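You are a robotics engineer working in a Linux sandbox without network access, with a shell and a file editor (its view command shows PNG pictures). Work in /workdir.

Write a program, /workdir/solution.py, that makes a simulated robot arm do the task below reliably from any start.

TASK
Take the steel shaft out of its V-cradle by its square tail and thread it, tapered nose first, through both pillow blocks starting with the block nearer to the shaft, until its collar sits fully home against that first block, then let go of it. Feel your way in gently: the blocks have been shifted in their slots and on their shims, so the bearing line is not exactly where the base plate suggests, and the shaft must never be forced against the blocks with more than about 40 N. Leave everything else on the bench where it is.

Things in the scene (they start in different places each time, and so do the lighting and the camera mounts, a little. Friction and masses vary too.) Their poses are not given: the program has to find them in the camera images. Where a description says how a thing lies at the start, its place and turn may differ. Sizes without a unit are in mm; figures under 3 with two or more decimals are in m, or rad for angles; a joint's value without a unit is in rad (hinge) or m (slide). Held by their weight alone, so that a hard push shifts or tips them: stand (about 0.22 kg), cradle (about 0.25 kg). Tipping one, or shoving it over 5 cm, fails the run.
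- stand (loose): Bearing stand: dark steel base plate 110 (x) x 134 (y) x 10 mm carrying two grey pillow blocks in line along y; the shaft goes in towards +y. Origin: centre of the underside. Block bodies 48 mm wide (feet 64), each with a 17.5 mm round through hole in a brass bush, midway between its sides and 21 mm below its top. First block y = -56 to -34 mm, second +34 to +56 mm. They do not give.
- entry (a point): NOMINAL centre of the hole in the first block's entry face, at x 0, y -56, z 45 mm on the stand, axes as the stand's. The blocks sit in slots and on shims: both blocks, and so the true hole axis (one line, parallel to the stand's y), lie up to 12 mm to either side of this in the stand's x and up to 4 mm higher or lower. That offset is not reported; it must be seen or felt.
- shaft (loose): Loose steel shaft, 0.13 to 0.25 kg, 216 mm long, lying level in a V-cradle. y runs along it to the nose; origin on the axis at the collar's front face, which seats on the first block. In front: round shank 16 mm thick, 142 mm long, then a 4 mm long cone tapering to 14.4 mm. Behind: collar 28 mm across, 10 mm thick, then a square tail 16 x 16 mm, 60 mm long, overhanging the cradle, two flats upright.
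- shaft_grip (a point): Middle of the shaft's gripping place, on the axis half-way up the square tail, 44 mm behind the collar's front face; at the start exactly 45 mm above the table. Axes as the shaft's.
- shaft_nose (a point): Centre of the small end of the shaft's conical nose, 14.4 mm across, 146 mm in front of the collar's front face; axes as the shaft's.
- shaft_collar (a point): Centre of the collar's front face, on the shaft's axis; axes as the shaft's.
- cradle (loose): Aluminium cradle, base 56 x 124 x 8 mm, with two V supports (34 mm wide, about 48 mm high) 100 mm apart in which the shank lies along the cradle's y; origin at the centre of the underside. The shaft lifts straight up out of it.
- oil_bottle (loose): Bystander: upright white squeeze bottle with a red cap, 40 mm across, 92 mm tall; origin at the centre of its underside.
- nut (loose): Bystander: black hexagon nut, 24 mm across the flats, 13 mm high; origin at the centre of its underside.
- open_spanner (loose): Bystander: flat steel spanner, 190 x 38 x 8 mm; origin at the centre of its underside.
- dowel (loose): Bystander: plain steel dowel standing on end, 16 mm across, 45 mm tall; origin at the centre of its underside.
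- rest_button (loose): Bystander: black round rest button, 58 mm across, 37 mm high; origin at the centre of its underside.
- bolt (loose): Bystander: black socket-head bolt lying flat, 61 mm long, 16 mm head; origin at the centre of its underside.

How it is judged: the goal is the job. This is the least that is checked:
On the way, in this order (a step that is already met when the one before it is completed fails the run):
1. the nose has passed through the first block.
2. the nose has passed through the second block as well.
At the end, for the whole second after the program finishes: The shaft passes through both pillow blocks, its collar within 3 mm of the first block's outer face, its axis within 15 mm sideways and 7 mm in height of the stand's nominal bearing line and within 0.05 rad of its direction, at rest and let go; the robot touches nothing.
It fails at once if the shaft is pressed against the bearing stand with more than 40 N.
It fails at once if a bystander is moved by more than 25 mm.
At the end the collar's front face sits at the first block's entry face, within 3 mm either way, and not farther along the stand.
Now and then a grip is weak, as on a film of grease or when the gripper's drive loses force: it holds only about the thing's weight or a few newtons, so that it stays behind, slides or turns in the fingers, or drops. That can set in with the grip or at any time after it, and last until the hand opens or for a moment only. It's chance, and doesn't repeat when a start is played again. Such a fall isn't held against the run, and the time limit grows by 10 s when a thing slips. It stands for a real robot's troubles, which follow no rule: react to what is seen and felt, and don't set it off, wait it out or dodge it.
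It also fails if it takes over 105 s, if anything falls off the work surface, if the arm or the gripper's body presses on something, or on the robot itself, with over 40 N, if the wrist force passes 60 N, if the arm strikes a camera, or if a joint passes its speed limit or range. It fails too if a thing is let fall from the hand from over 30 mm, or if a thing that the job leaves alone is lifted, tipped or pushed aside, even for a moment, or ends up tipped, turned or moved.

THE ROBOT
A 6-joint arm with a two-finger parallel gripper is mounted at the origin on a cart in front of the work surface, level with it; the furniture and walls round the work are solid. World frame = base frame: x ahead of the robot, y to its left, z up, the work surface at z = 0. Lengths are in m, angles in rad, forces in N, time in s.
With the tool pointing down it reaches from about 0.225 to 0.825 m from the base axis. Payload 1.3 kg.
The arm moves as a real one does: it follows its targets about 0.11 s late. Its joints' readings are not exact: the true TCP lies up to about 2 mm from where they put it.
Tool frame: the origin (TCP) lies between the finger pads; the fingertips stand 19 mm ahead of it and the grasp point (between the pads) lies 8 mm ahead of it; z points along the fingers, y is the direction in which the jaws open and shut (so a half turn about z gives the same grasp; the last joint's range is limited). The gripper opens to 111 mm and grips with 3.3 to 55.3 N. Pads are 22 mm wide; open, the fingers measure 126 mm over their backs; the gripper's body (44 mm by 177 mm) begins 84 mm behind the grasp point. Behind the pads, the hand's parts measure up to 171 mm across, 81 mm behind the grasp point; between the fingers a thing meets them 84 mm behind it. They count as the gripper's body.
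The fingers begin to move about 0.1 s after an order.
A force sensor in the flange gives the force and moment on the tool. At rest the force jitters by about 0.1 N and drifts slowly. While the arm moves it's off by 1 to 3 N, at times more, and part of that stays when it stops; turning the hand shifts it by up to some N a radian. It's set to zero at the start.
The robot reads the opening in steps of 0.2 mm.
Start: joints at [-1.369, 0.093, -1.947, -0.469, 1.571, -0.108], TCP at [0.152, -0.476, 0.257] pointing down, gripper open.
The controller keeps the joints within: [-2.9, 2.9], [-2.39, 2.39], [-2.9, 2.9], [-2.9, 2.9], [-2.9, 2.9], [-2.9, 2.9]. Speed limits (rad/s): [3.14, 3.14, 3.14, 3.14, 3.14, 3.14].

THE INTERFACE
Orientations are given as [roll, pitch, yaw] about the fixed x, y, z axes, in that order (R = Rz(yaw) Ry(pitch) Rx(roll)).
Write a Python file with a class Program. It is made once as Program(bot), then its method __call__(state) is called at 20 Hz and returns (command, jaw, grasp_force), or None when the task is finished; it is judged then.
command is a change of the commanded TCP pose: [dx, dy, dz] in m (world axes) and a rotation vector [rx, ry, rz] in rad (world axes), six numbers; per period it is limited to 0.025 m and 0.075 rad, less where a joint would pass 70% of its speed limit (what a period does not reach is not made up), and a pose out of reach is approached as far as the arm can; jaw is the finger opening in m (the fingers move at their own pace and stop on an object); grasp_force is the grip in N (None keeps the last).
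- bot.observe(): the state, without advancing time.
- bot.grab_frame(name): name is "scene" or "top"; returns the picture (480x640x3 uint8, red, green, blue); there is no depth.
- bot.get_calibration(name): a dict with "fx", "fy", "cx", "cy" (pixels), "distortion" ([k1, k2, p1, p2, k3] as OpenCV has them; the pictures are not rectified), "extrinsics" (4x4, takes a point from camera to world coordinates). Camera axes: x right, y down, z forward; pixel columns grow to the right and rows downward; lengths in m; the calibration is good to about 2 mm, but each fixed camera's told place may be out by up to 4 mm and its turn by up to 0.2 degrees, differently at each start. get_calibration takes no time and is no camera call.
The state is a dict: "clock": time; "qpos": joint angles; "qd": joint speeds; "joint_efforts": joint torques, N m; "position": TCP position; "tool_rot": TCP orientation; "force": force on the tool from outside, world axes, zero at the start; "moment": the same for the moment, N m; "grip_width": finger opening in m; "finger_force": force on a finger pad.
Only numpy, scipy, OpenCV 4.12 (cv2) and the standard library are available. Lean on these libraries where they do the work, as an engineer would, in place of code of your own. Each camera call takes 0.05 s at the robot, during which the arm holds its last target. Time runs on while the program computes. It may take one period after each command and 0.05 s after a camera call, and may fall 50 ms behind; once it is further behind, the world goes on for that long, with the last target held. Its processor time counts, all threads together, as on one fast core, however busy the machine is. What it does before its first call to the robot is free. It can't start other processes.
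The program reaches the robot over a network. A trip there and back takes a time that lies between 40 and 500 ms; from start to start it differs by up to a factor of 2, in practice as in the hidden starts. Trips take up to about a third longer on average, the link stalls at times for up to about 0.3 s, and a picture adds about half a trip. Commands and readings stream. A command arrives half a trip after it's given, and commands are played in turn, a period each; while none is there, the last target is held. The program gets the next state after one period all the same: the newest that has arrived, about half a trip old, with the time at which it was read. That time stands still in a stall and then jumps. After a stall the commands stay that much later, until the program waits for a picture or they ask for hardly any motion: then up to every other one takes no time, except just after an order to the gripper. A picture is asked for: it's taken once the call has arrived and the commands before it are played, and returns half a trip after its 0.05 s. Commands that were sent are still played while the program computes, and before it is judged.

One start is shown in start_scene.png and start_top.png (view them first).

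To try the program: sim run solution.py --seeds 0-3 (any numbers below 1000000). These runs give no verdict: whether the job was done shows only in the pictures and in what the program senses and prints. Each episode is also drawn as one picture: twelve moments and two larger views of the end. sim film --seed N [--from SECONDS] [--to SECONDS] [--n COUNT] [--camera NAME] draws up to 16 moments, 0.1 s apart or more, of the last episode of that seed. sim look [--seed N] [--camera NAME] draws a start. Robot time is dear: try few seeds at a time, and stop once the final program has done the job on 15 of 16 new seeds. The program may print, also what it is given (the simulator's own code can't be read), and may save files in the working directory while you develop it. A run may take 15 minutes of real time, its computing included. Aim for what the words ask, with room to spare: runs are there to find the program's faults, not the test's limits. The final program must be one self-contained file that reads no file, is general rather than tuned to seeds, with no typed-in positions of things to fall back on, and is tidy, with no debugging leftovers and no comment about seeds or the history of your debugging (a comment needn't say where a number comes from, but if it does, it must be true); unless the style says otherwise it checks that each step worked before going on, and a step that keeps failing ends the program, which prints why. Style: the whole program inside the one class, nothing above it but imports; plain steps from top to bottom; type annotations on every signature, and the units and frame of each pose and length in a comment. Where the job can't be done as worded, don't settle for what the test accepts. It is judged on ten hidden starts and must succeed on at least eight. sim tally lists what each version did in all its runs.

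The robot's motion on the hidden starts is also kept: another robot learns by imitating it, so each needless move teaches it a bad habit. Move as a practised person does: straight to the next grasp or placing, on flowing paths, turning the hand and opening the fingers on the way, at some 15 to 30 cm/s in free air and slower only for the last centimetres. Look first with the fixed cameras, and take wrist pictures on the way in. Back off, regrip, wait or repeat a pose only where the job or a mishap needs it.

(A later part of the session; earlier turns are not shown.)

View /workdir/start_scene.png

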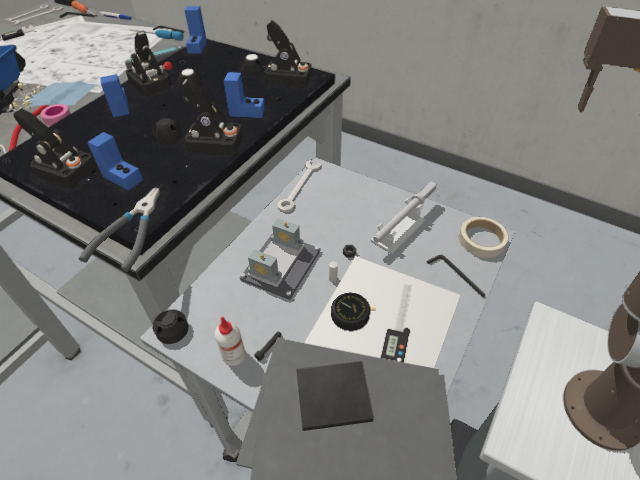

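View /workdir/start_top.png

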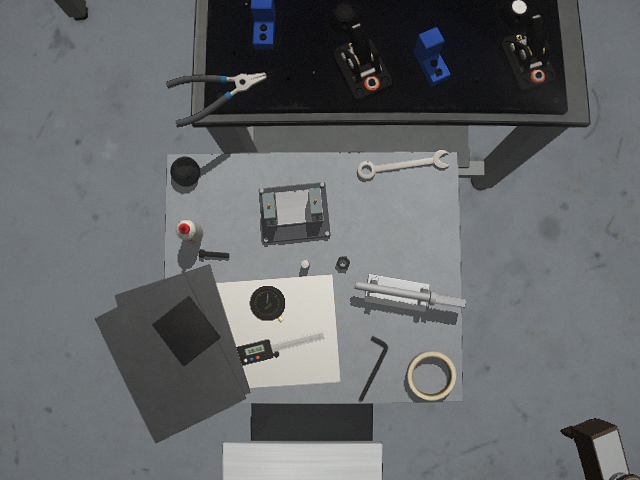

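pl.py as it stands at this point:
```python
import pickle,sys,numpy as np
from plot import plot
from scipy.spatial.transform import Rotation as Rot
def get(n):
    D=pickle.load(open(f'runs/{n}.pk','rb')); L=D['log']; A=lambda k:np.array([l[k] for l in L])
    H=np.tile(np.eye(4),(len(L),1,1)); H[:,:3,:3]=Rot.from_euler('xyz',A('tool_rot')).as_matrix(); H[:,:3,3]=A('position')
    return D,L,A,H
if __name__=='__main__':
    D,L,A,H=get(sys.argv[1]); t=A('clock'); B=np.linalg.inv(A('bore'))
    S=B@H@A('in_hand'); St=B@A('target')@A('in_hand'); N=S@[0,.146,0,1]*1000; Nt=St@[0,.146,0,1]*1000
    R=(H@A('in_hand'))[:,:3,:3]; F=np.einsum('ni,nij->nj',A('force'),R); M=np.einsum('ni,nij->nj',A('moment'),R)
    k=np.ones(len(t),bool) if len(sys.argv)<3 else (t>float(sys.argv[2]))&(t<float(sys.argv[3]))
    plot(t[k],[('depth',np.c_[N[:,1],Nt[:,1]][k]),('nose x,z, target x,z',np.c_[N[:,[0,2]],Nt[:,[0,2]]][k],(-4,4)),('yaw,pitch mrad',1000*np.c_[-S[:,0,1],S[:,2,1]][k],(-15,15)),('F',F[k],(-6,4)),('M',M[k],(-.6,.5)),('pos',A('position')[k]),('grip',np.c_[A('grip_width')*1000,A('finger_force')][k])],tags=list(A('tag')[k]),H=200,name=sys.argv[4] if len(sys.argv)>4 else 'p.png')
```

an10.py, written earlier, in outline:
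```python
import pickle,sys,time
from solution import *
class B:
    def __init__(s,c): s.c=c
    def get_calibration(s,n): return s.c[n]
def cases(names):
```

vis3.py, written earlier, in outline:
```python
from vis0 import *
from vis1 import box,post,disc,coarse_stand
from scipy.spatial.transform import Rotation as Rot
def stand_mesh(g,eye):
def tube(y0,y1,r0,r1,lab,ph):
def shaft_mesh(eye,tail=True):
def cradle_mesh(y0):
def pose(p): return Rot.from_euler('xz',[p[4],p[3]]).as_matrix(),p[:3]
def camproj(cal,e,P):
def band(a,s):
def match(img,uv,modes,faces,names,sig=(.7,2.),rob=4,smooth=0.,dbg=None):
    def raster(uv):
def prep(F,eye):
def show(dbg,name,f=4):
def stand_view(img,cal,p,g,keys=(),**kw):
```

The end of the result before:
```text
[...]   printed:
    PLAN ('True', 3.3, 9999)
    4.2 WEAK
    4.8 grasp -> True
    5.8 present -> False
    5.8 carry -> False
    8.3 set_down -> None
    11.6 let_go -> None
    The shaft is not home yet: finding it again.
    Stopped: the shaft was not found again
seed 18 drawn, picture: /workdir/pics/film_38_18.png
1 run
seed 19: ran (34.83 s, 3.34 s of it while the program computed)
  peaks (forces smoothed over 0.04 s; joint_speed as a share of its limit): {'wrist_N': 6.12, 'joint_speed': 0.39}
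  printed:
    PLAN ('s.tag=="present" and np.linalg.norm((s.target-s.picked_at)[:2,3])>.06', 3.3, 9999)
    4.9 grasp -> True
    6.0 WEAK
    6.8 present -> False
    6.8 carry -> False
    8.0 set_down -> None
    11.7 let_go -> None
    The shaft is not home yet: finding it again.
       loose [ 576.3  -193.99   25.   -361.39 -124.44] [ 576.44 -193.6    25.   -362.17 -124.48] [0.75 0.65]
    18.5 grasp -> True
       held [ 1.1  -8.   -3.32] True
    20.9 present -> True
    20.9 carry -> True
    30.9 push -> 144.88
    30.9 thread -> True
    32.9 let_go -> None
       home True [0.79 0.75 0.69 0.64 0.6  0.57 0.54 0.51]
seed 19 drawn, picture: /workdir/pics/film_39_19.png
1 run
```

```bash
cd /workdir && export OMP_NUM_THREADS=1 OPENBLAS_NUM_THREADS=1 && cat > crop.py <<'E'
import pickle,sys,cv2,numpy as np
rows=[]
for n in sys.argv[1:]:
    D=pickle.load(open(f'runs/{n}.pk','rb'))
    for c in D['pics']:
        if len(c['frames'])==2:
            rows.append(np.hstack([cv2.resize(c['frames']['top'][140:380,200:520],None,fx=2.5,fy=2.5,interpolation=cv2.INTER_CUBIC),cv2.resize(c['frames']['scene'][120:360,200:520],None,fx=2.5,fy=2.5,interpolation=cv2.INTER_CUBIC)])[...,::-1] if c is not D['pics'][0] else None)
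cv2.imwrite('m.png',np.vstack([r for r in rows if r is not None]))
E
python3 crop.py f18 f19; python3 pl.py f18 4 12 p.png; python3 pl.py f19 5 10 p2.png; python3 -c "
import cv2,numpy as np
cv2.imwrite('p.png',np.vstack([cv2.imread('p.png')[600:],cv2.imread('p2.png')[600:]]))"
```

View /workdir/m.png

View /workdir/p.png

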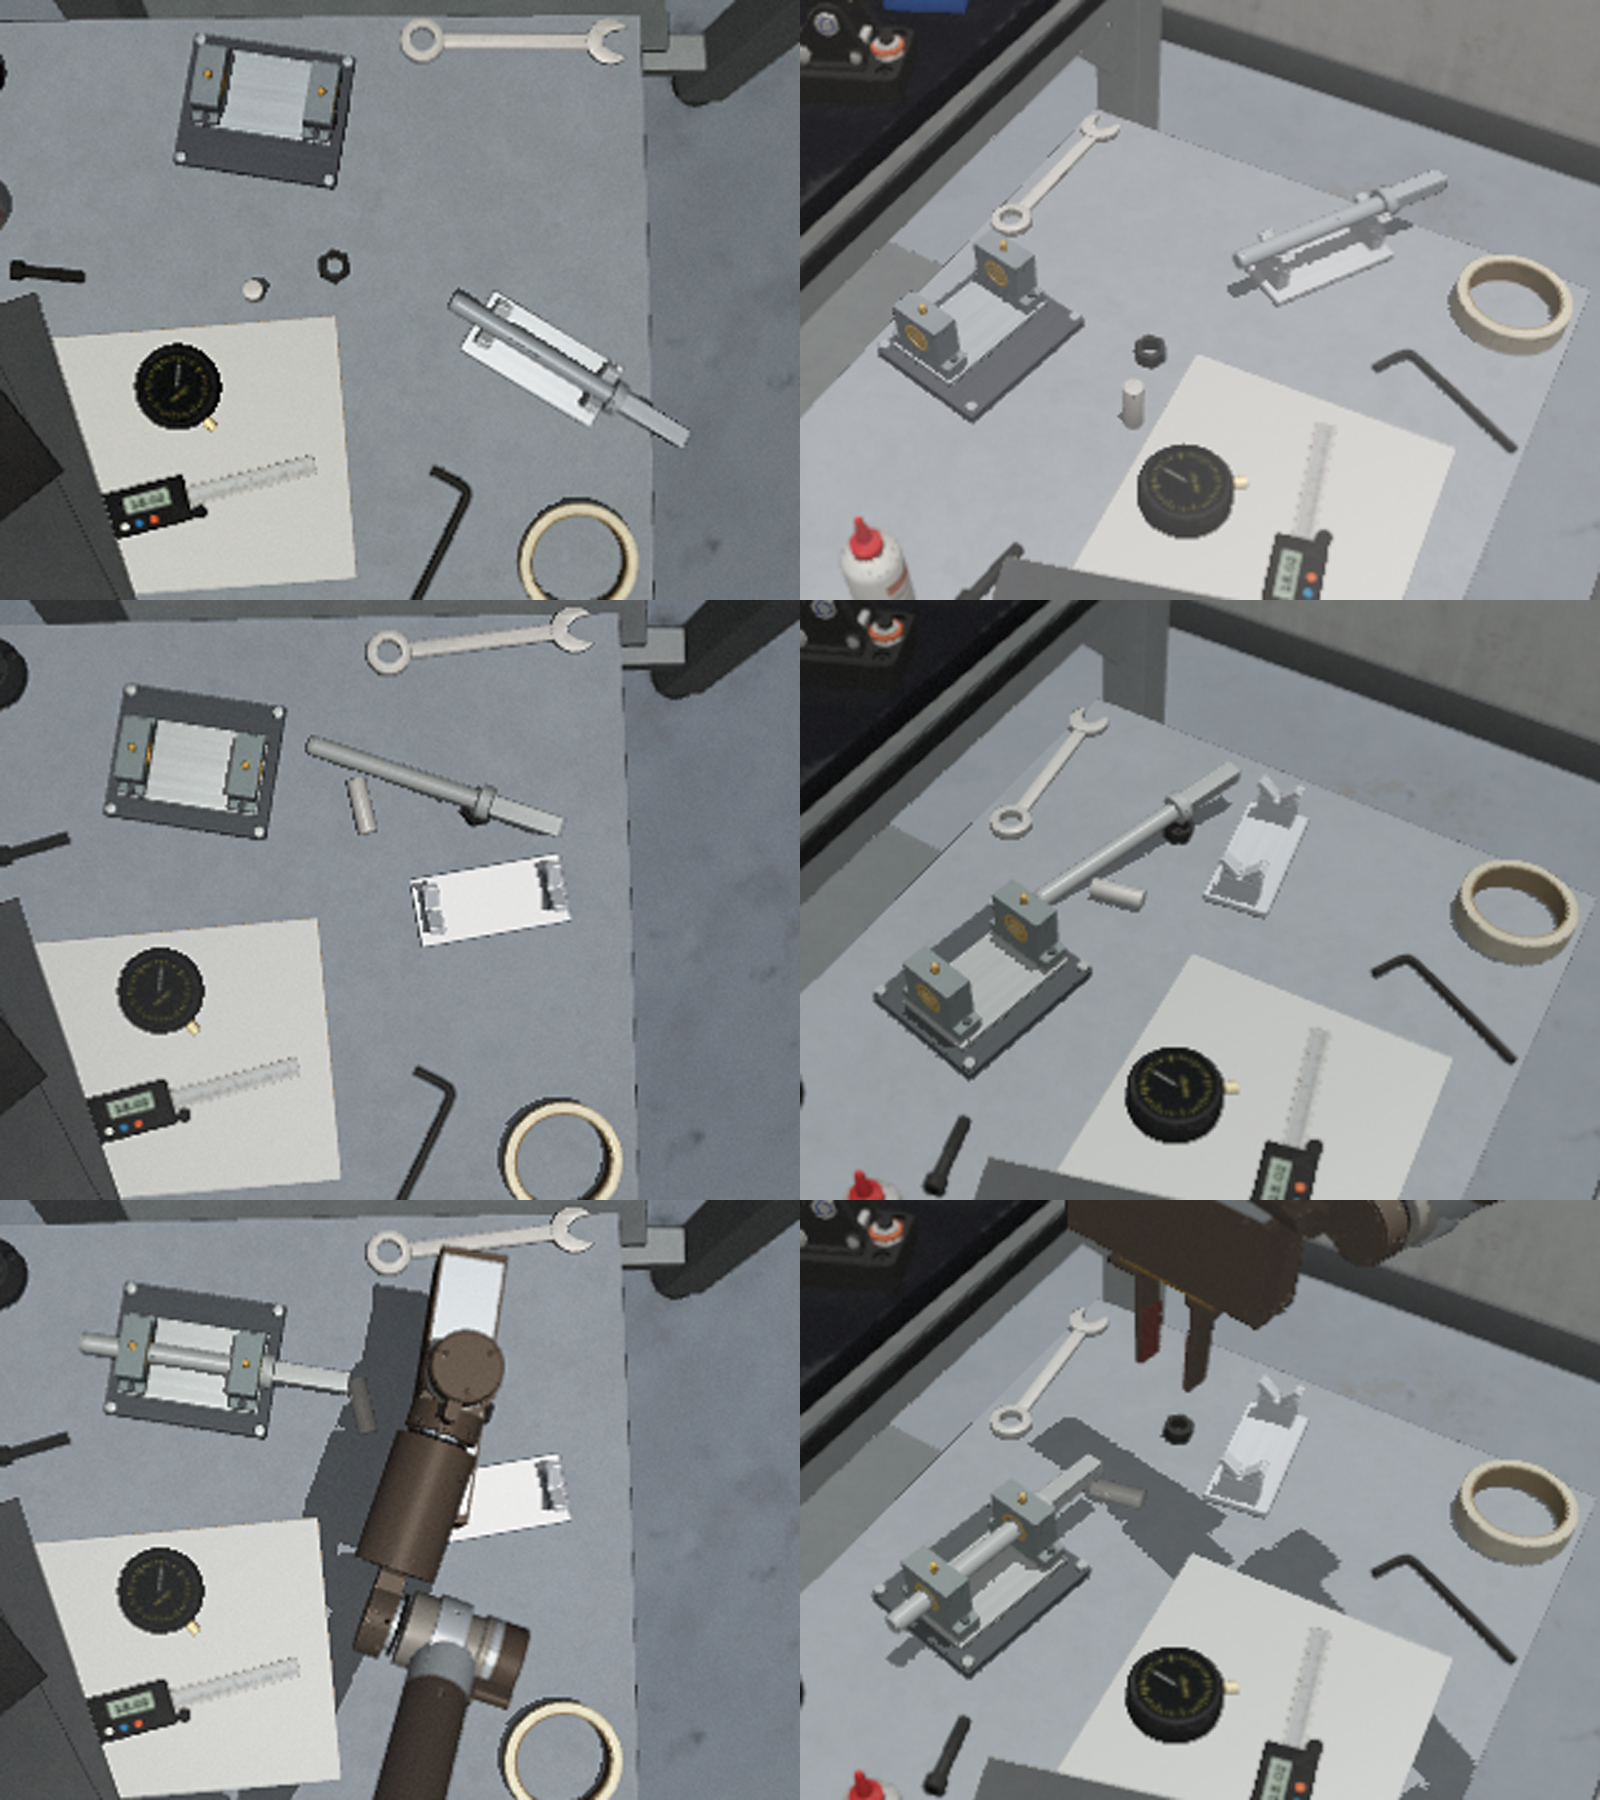

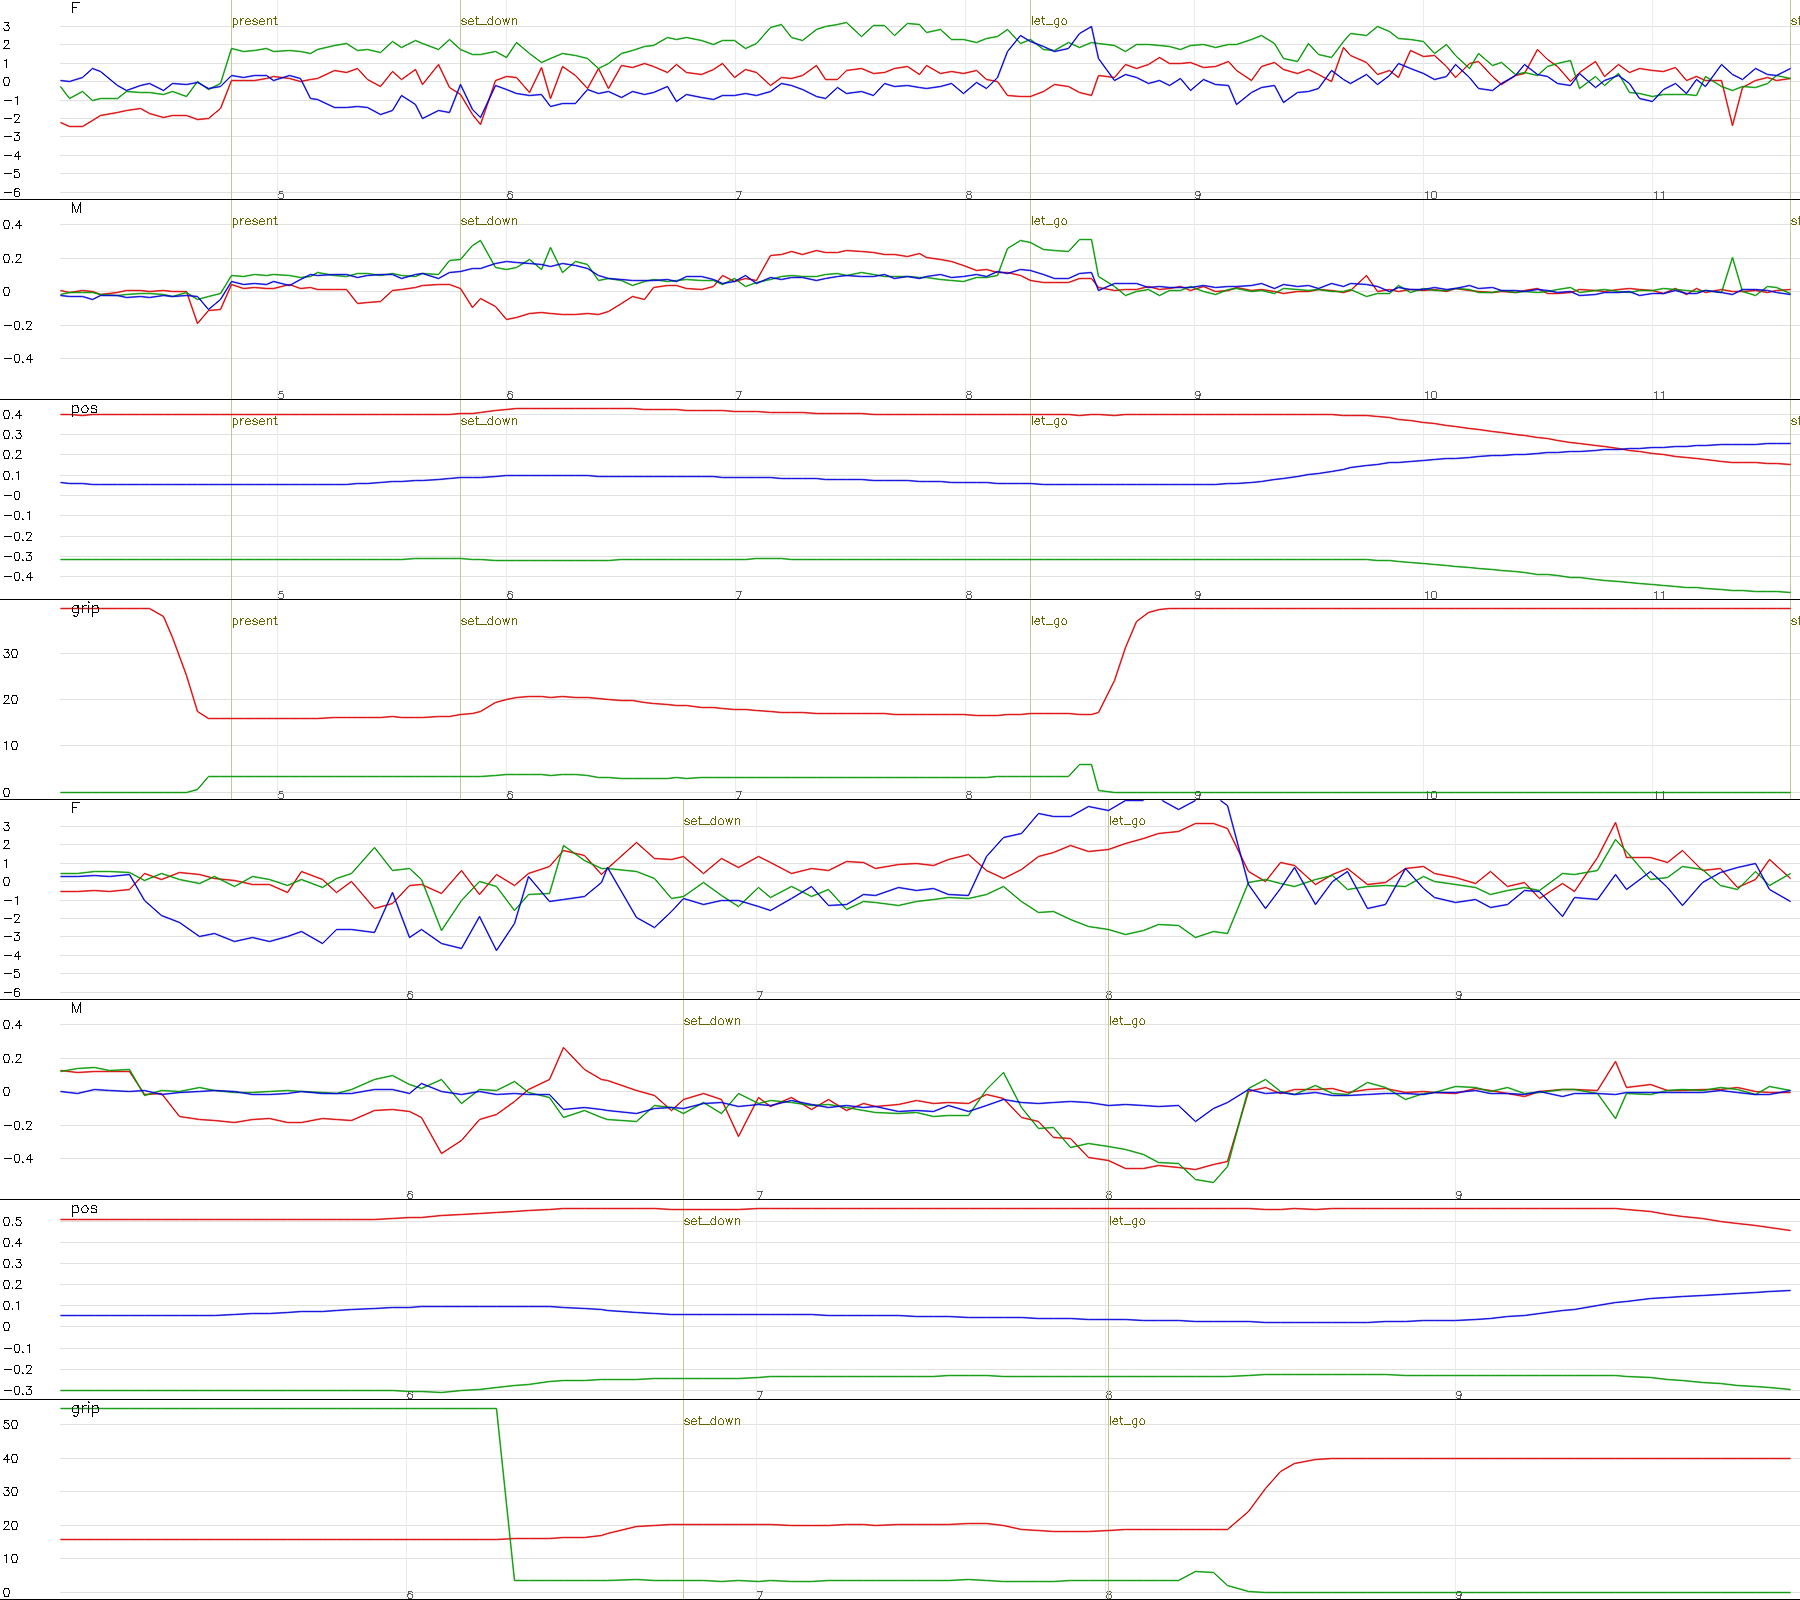

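```bash
cd /workdir && export OMP_NUM_THREADS=1 OPENBLAS_NUM_THREADS=1 && cat > an24.py <<'E'
from an10 import *
from vis3 import show
dbg=[]
for n in sys.argv[1:]:
    D=pickle.load(open(f'runs/{n}.pk','rb'))
    p=Program(B(D['cal'])); c=[c for c in D['pics'][1:] if len(c['frames'])==2][0]; p.x,p.cov=c['x'][:22].copy(),c['cov'][:22,:22].copy(); p.frames=c['frames']; p.dbg=[]
    print('was',p.x[17:]*1000); p.follow_stand(True)
    print(np.array(p.shaft_candidates(.03))*1000)
    t=time.process_time()
    try: p.find_loose_shaft()
    except RuntimeError as e: print(e)
    dbg+=p.dbg
    print(n,np.sort(p.scores)[::-1][:8],np.argsort(p.scores)[::-1][:8],p.raw*1000,p.x[17:]*1000,p.fits,time.process_time()-t)
show(dbg,'m.png',3)
E
python3 an24.py f18 f19 c0
cat > an25.py <<'E'
from an10 import *
from pl import get
ims=[]
for n in ['c%d'%i for i in range(16)]+['d16','d17','f18','f19']:
    D,L,A,H=get(n); p=Program(B(D['cal'])); p.x=D['x'][:22] if 'x' in D else D['pics'][1]['x'][:22]
    im=cv2.resize(D['pics'][0]['frames']['top'][...,::-1],None,fx=1.5,fy=1.5,interpolation=cv2.INTER_CUBIC).copy()
    k=np.isin(A('tag'),['carry','present','push']); T=(A('target')@A('in_hand'))[k]
    for y,col in((.146,(0,0,255)),(-.04,(255,0,0))):
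        P=(T@[0,y,0,1])[:,:3]; z=P[:,2].copy(); P[:,2]=.045; uv=p.project('top',P,p.x)*1.5
        for u,zz in zip(uv,z): cv2.circle(im,tuple(np.int32(u)),1,col if zz>.06 else (0,200,0),-1)
    im=im[210:510,350:750].copy(); cv2.putText(im,n,(3,14),0,.5,(0,255,255)); ims.append(im)
cv2.imwrite('p.png',np.vstack([np.hstack(ims[i:i+4]) for i in range(0,20,4)]))
E
python3 an25.py
```

View /workdir/m.png

View /workdir/p.png

```text
was [ 417.94 -279.28   44.99 -570.09   -0.04]
[[  423.24  -275.26    30.    -531.59     0.  ]
 [  720.    -127.      30.   -3141.59     0.  ]
 [  498.22  -160.64    30.    2565.       0.  ]]
the shaft was not found again
f18 [0.53 0.52 0.51 0.51 0.49 0.49 0.49 0.46] [94 15 14 20  8  1 24 19] [ 659.2   -64.67   45.91 -164.13    5.27] [ 657.76  -66.45   45.   -158.98    0.  ] [0.19 0.34] 1.2978477629999998
was [ 506.43 -261.8    45.    145.94   -0.02]
[[  576.91  -195.68    30.    -351.59     0.  ]
 [  713.42  -260.35    30.      90.       0.  ]
 [  464.08    92.85    30.   -3051.59     0.  ]]
f19 [0.73 0.71 0.7  0.67 0.65 0.63 0.61 0.6 ] [ 2  7  0 12  6 13 18  3] [ 576.3  -193.99   25.   -361.39 -124.44] [ 576.44 -193.6    25.   -362.17 -124.48] [0.75 0.65] 1.350090699
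was [ 460.25 -232.18   45.   -172.74    0.02]
[[  690.5   -322.34    30.    1575.       0.  ]
 [  717.5    103.      30.   -3141.59     0.  ]
 [  464.08    90.35    30.   -3051.59     0.  ]]
c0 [0.65 0.64 0.62 0.62 0.61 0.61 0.6  0.6 ] [90 89 88 91 87 92 79 85] [ 639.62    8.6    46.51 -199.81  -37.09] [ 638.24    4.89   48.12 -197.69    0.  ] [0.52 0.36] 1.413445049
```

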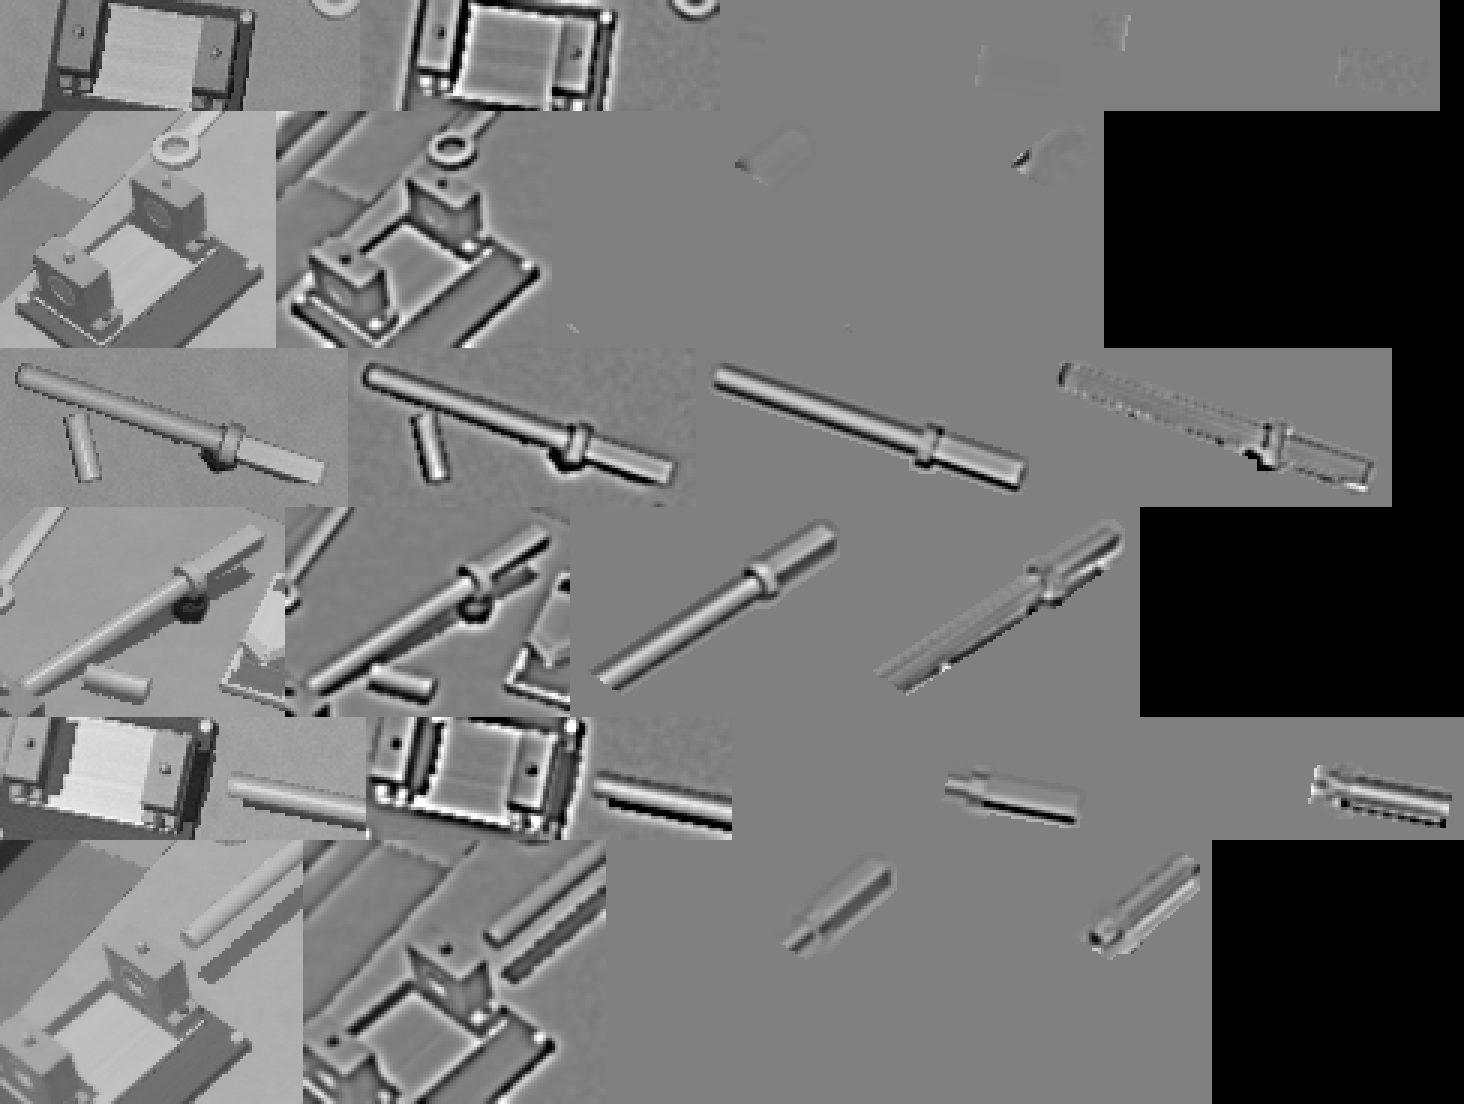

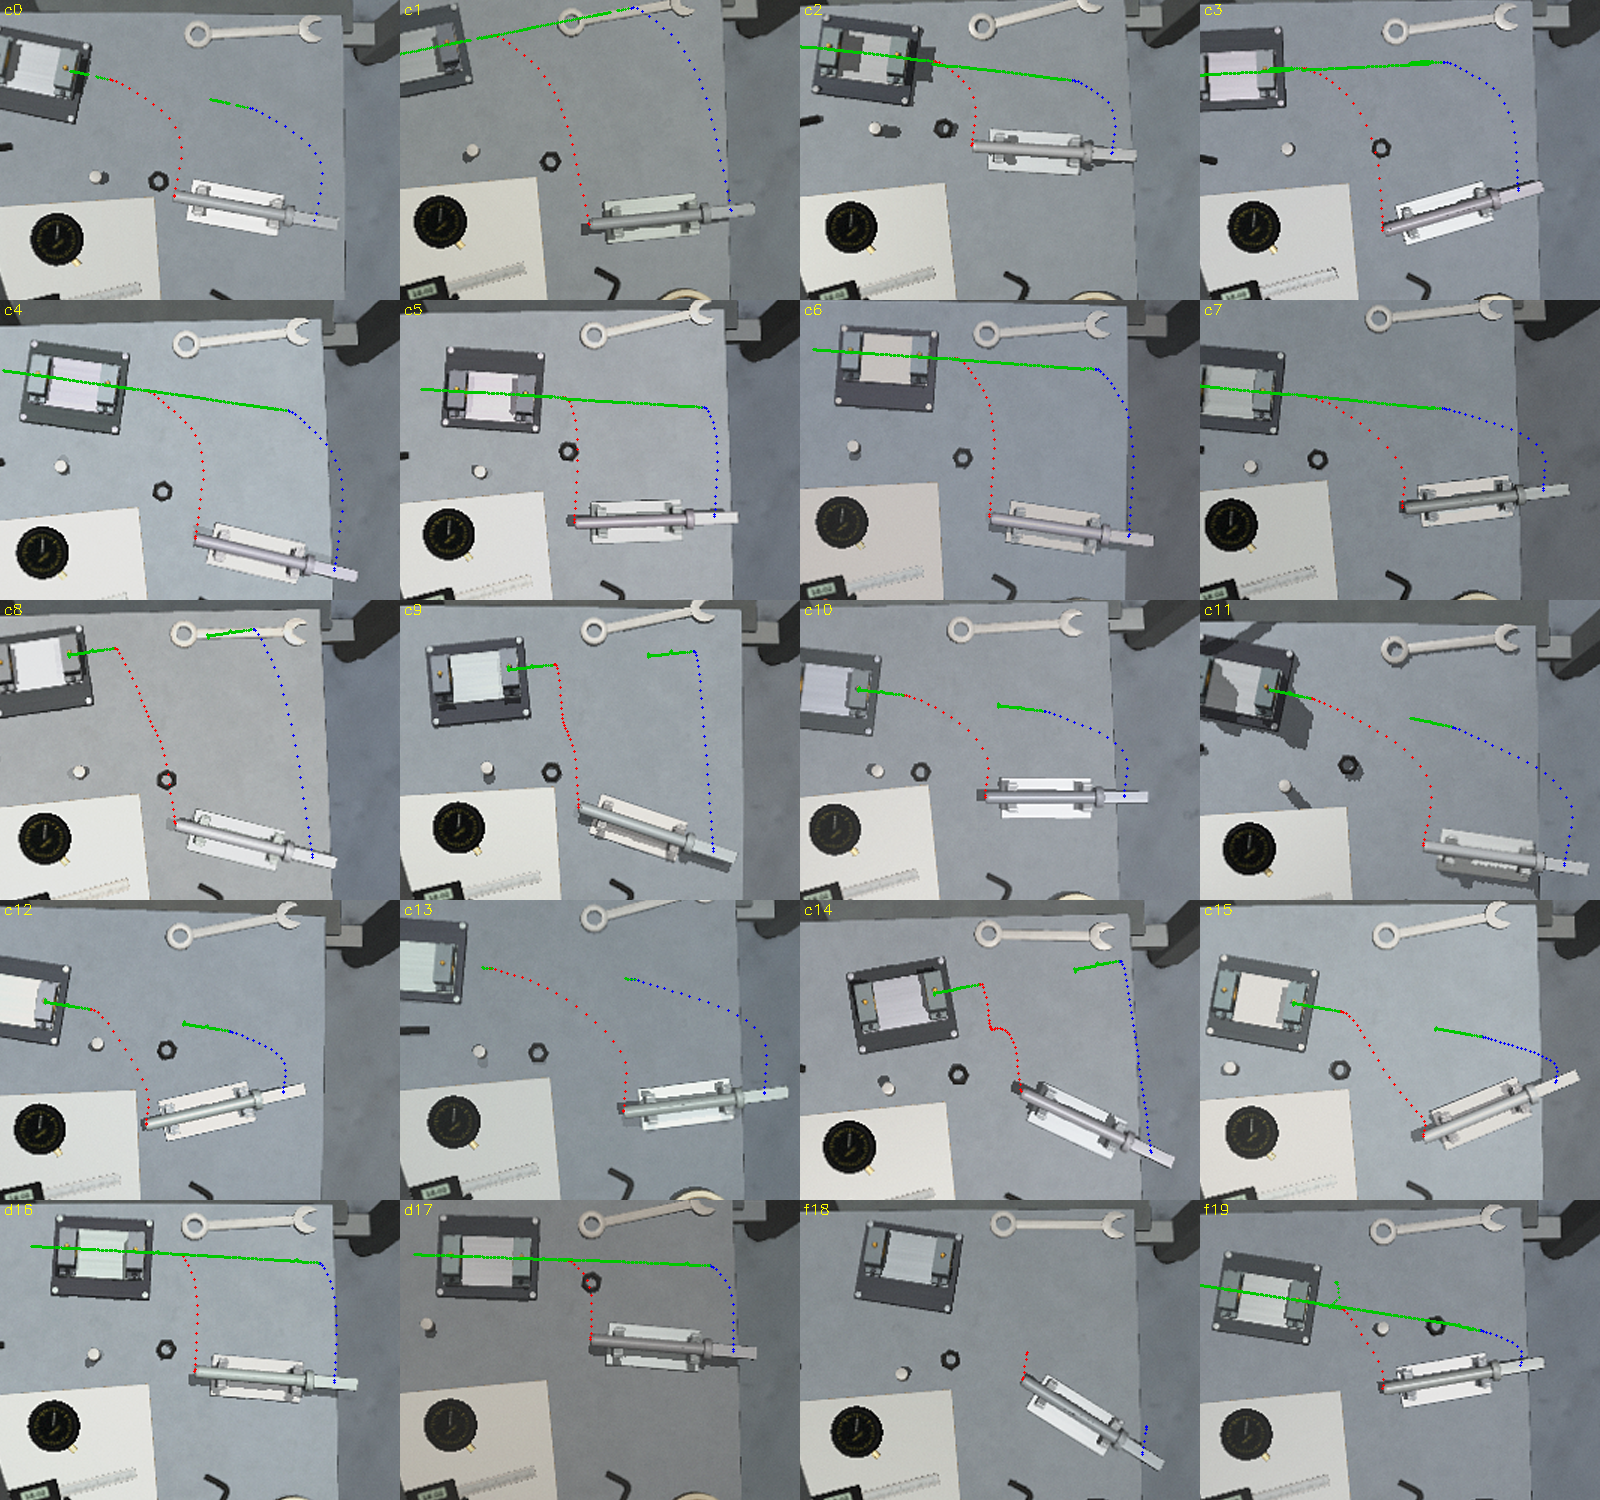

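```bash
cd /workdir && export OMP_NUM_THREADS=1 OPENBLAS_NUM_THREADS=1 && sim look --help; time sim look --seed 20 --camera top; ls -t pics | head -3; python3 - <<'E'
from an10 import *
from pl import get
for n in ('f19','c12'):
    D,L,A,H=get(n); p=Program(B(D['cal'])); p.x=D['pics'][1]['x'][:22]; Bo=p.bore()
    X,Y=np.meshgrid(np.arange(60,-60,-.25),np.arange(40,-260,-.25),indexing='ij')
    P=np.dstack([X/1000,Y/1000,0*X,1+0*X])@Bo.T; P[...,2]=.045
    im=cv2.remap(D['pics'][0]['frames']['top'][...,::-1].copy(),np.float32(p.project('top',P[...,:3],p.x)),None,cv2.INTER_CUBIC)
    for x in range(-40,41,10): cv2.line(im,(0,240-4*x),(1200,240-4*x),(0,0,255) if x==0 else (0,255,0)); cv2.putText(im,str(x),(0,240-4*x),0,.4,(0,255,255))
    for y in range(0,-250,-50): cv2.line(im,(160-4*y,0),(160-4*y,480),(255,0,0))
    cv2.imwrite(n+'.png',im)
cv2.imwrite('m.png',np.vstack([cv2.imread('f19.png'),cv2.imread('c12.png')]))
E
```

View /workdir/m.png

```text
usage: sim look [-h] [--seed SEED] [--camera CAMERA]

options:
  -h, --help       show this help message and exit
  --seed SEED
  --camera CAMERA
picture: /workdir/pics/look_6.png
look_6.png
film_39_19.png
film_38_18.png

real	0m12.523s
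user	0m0.046s
sys	0m0.005s
```

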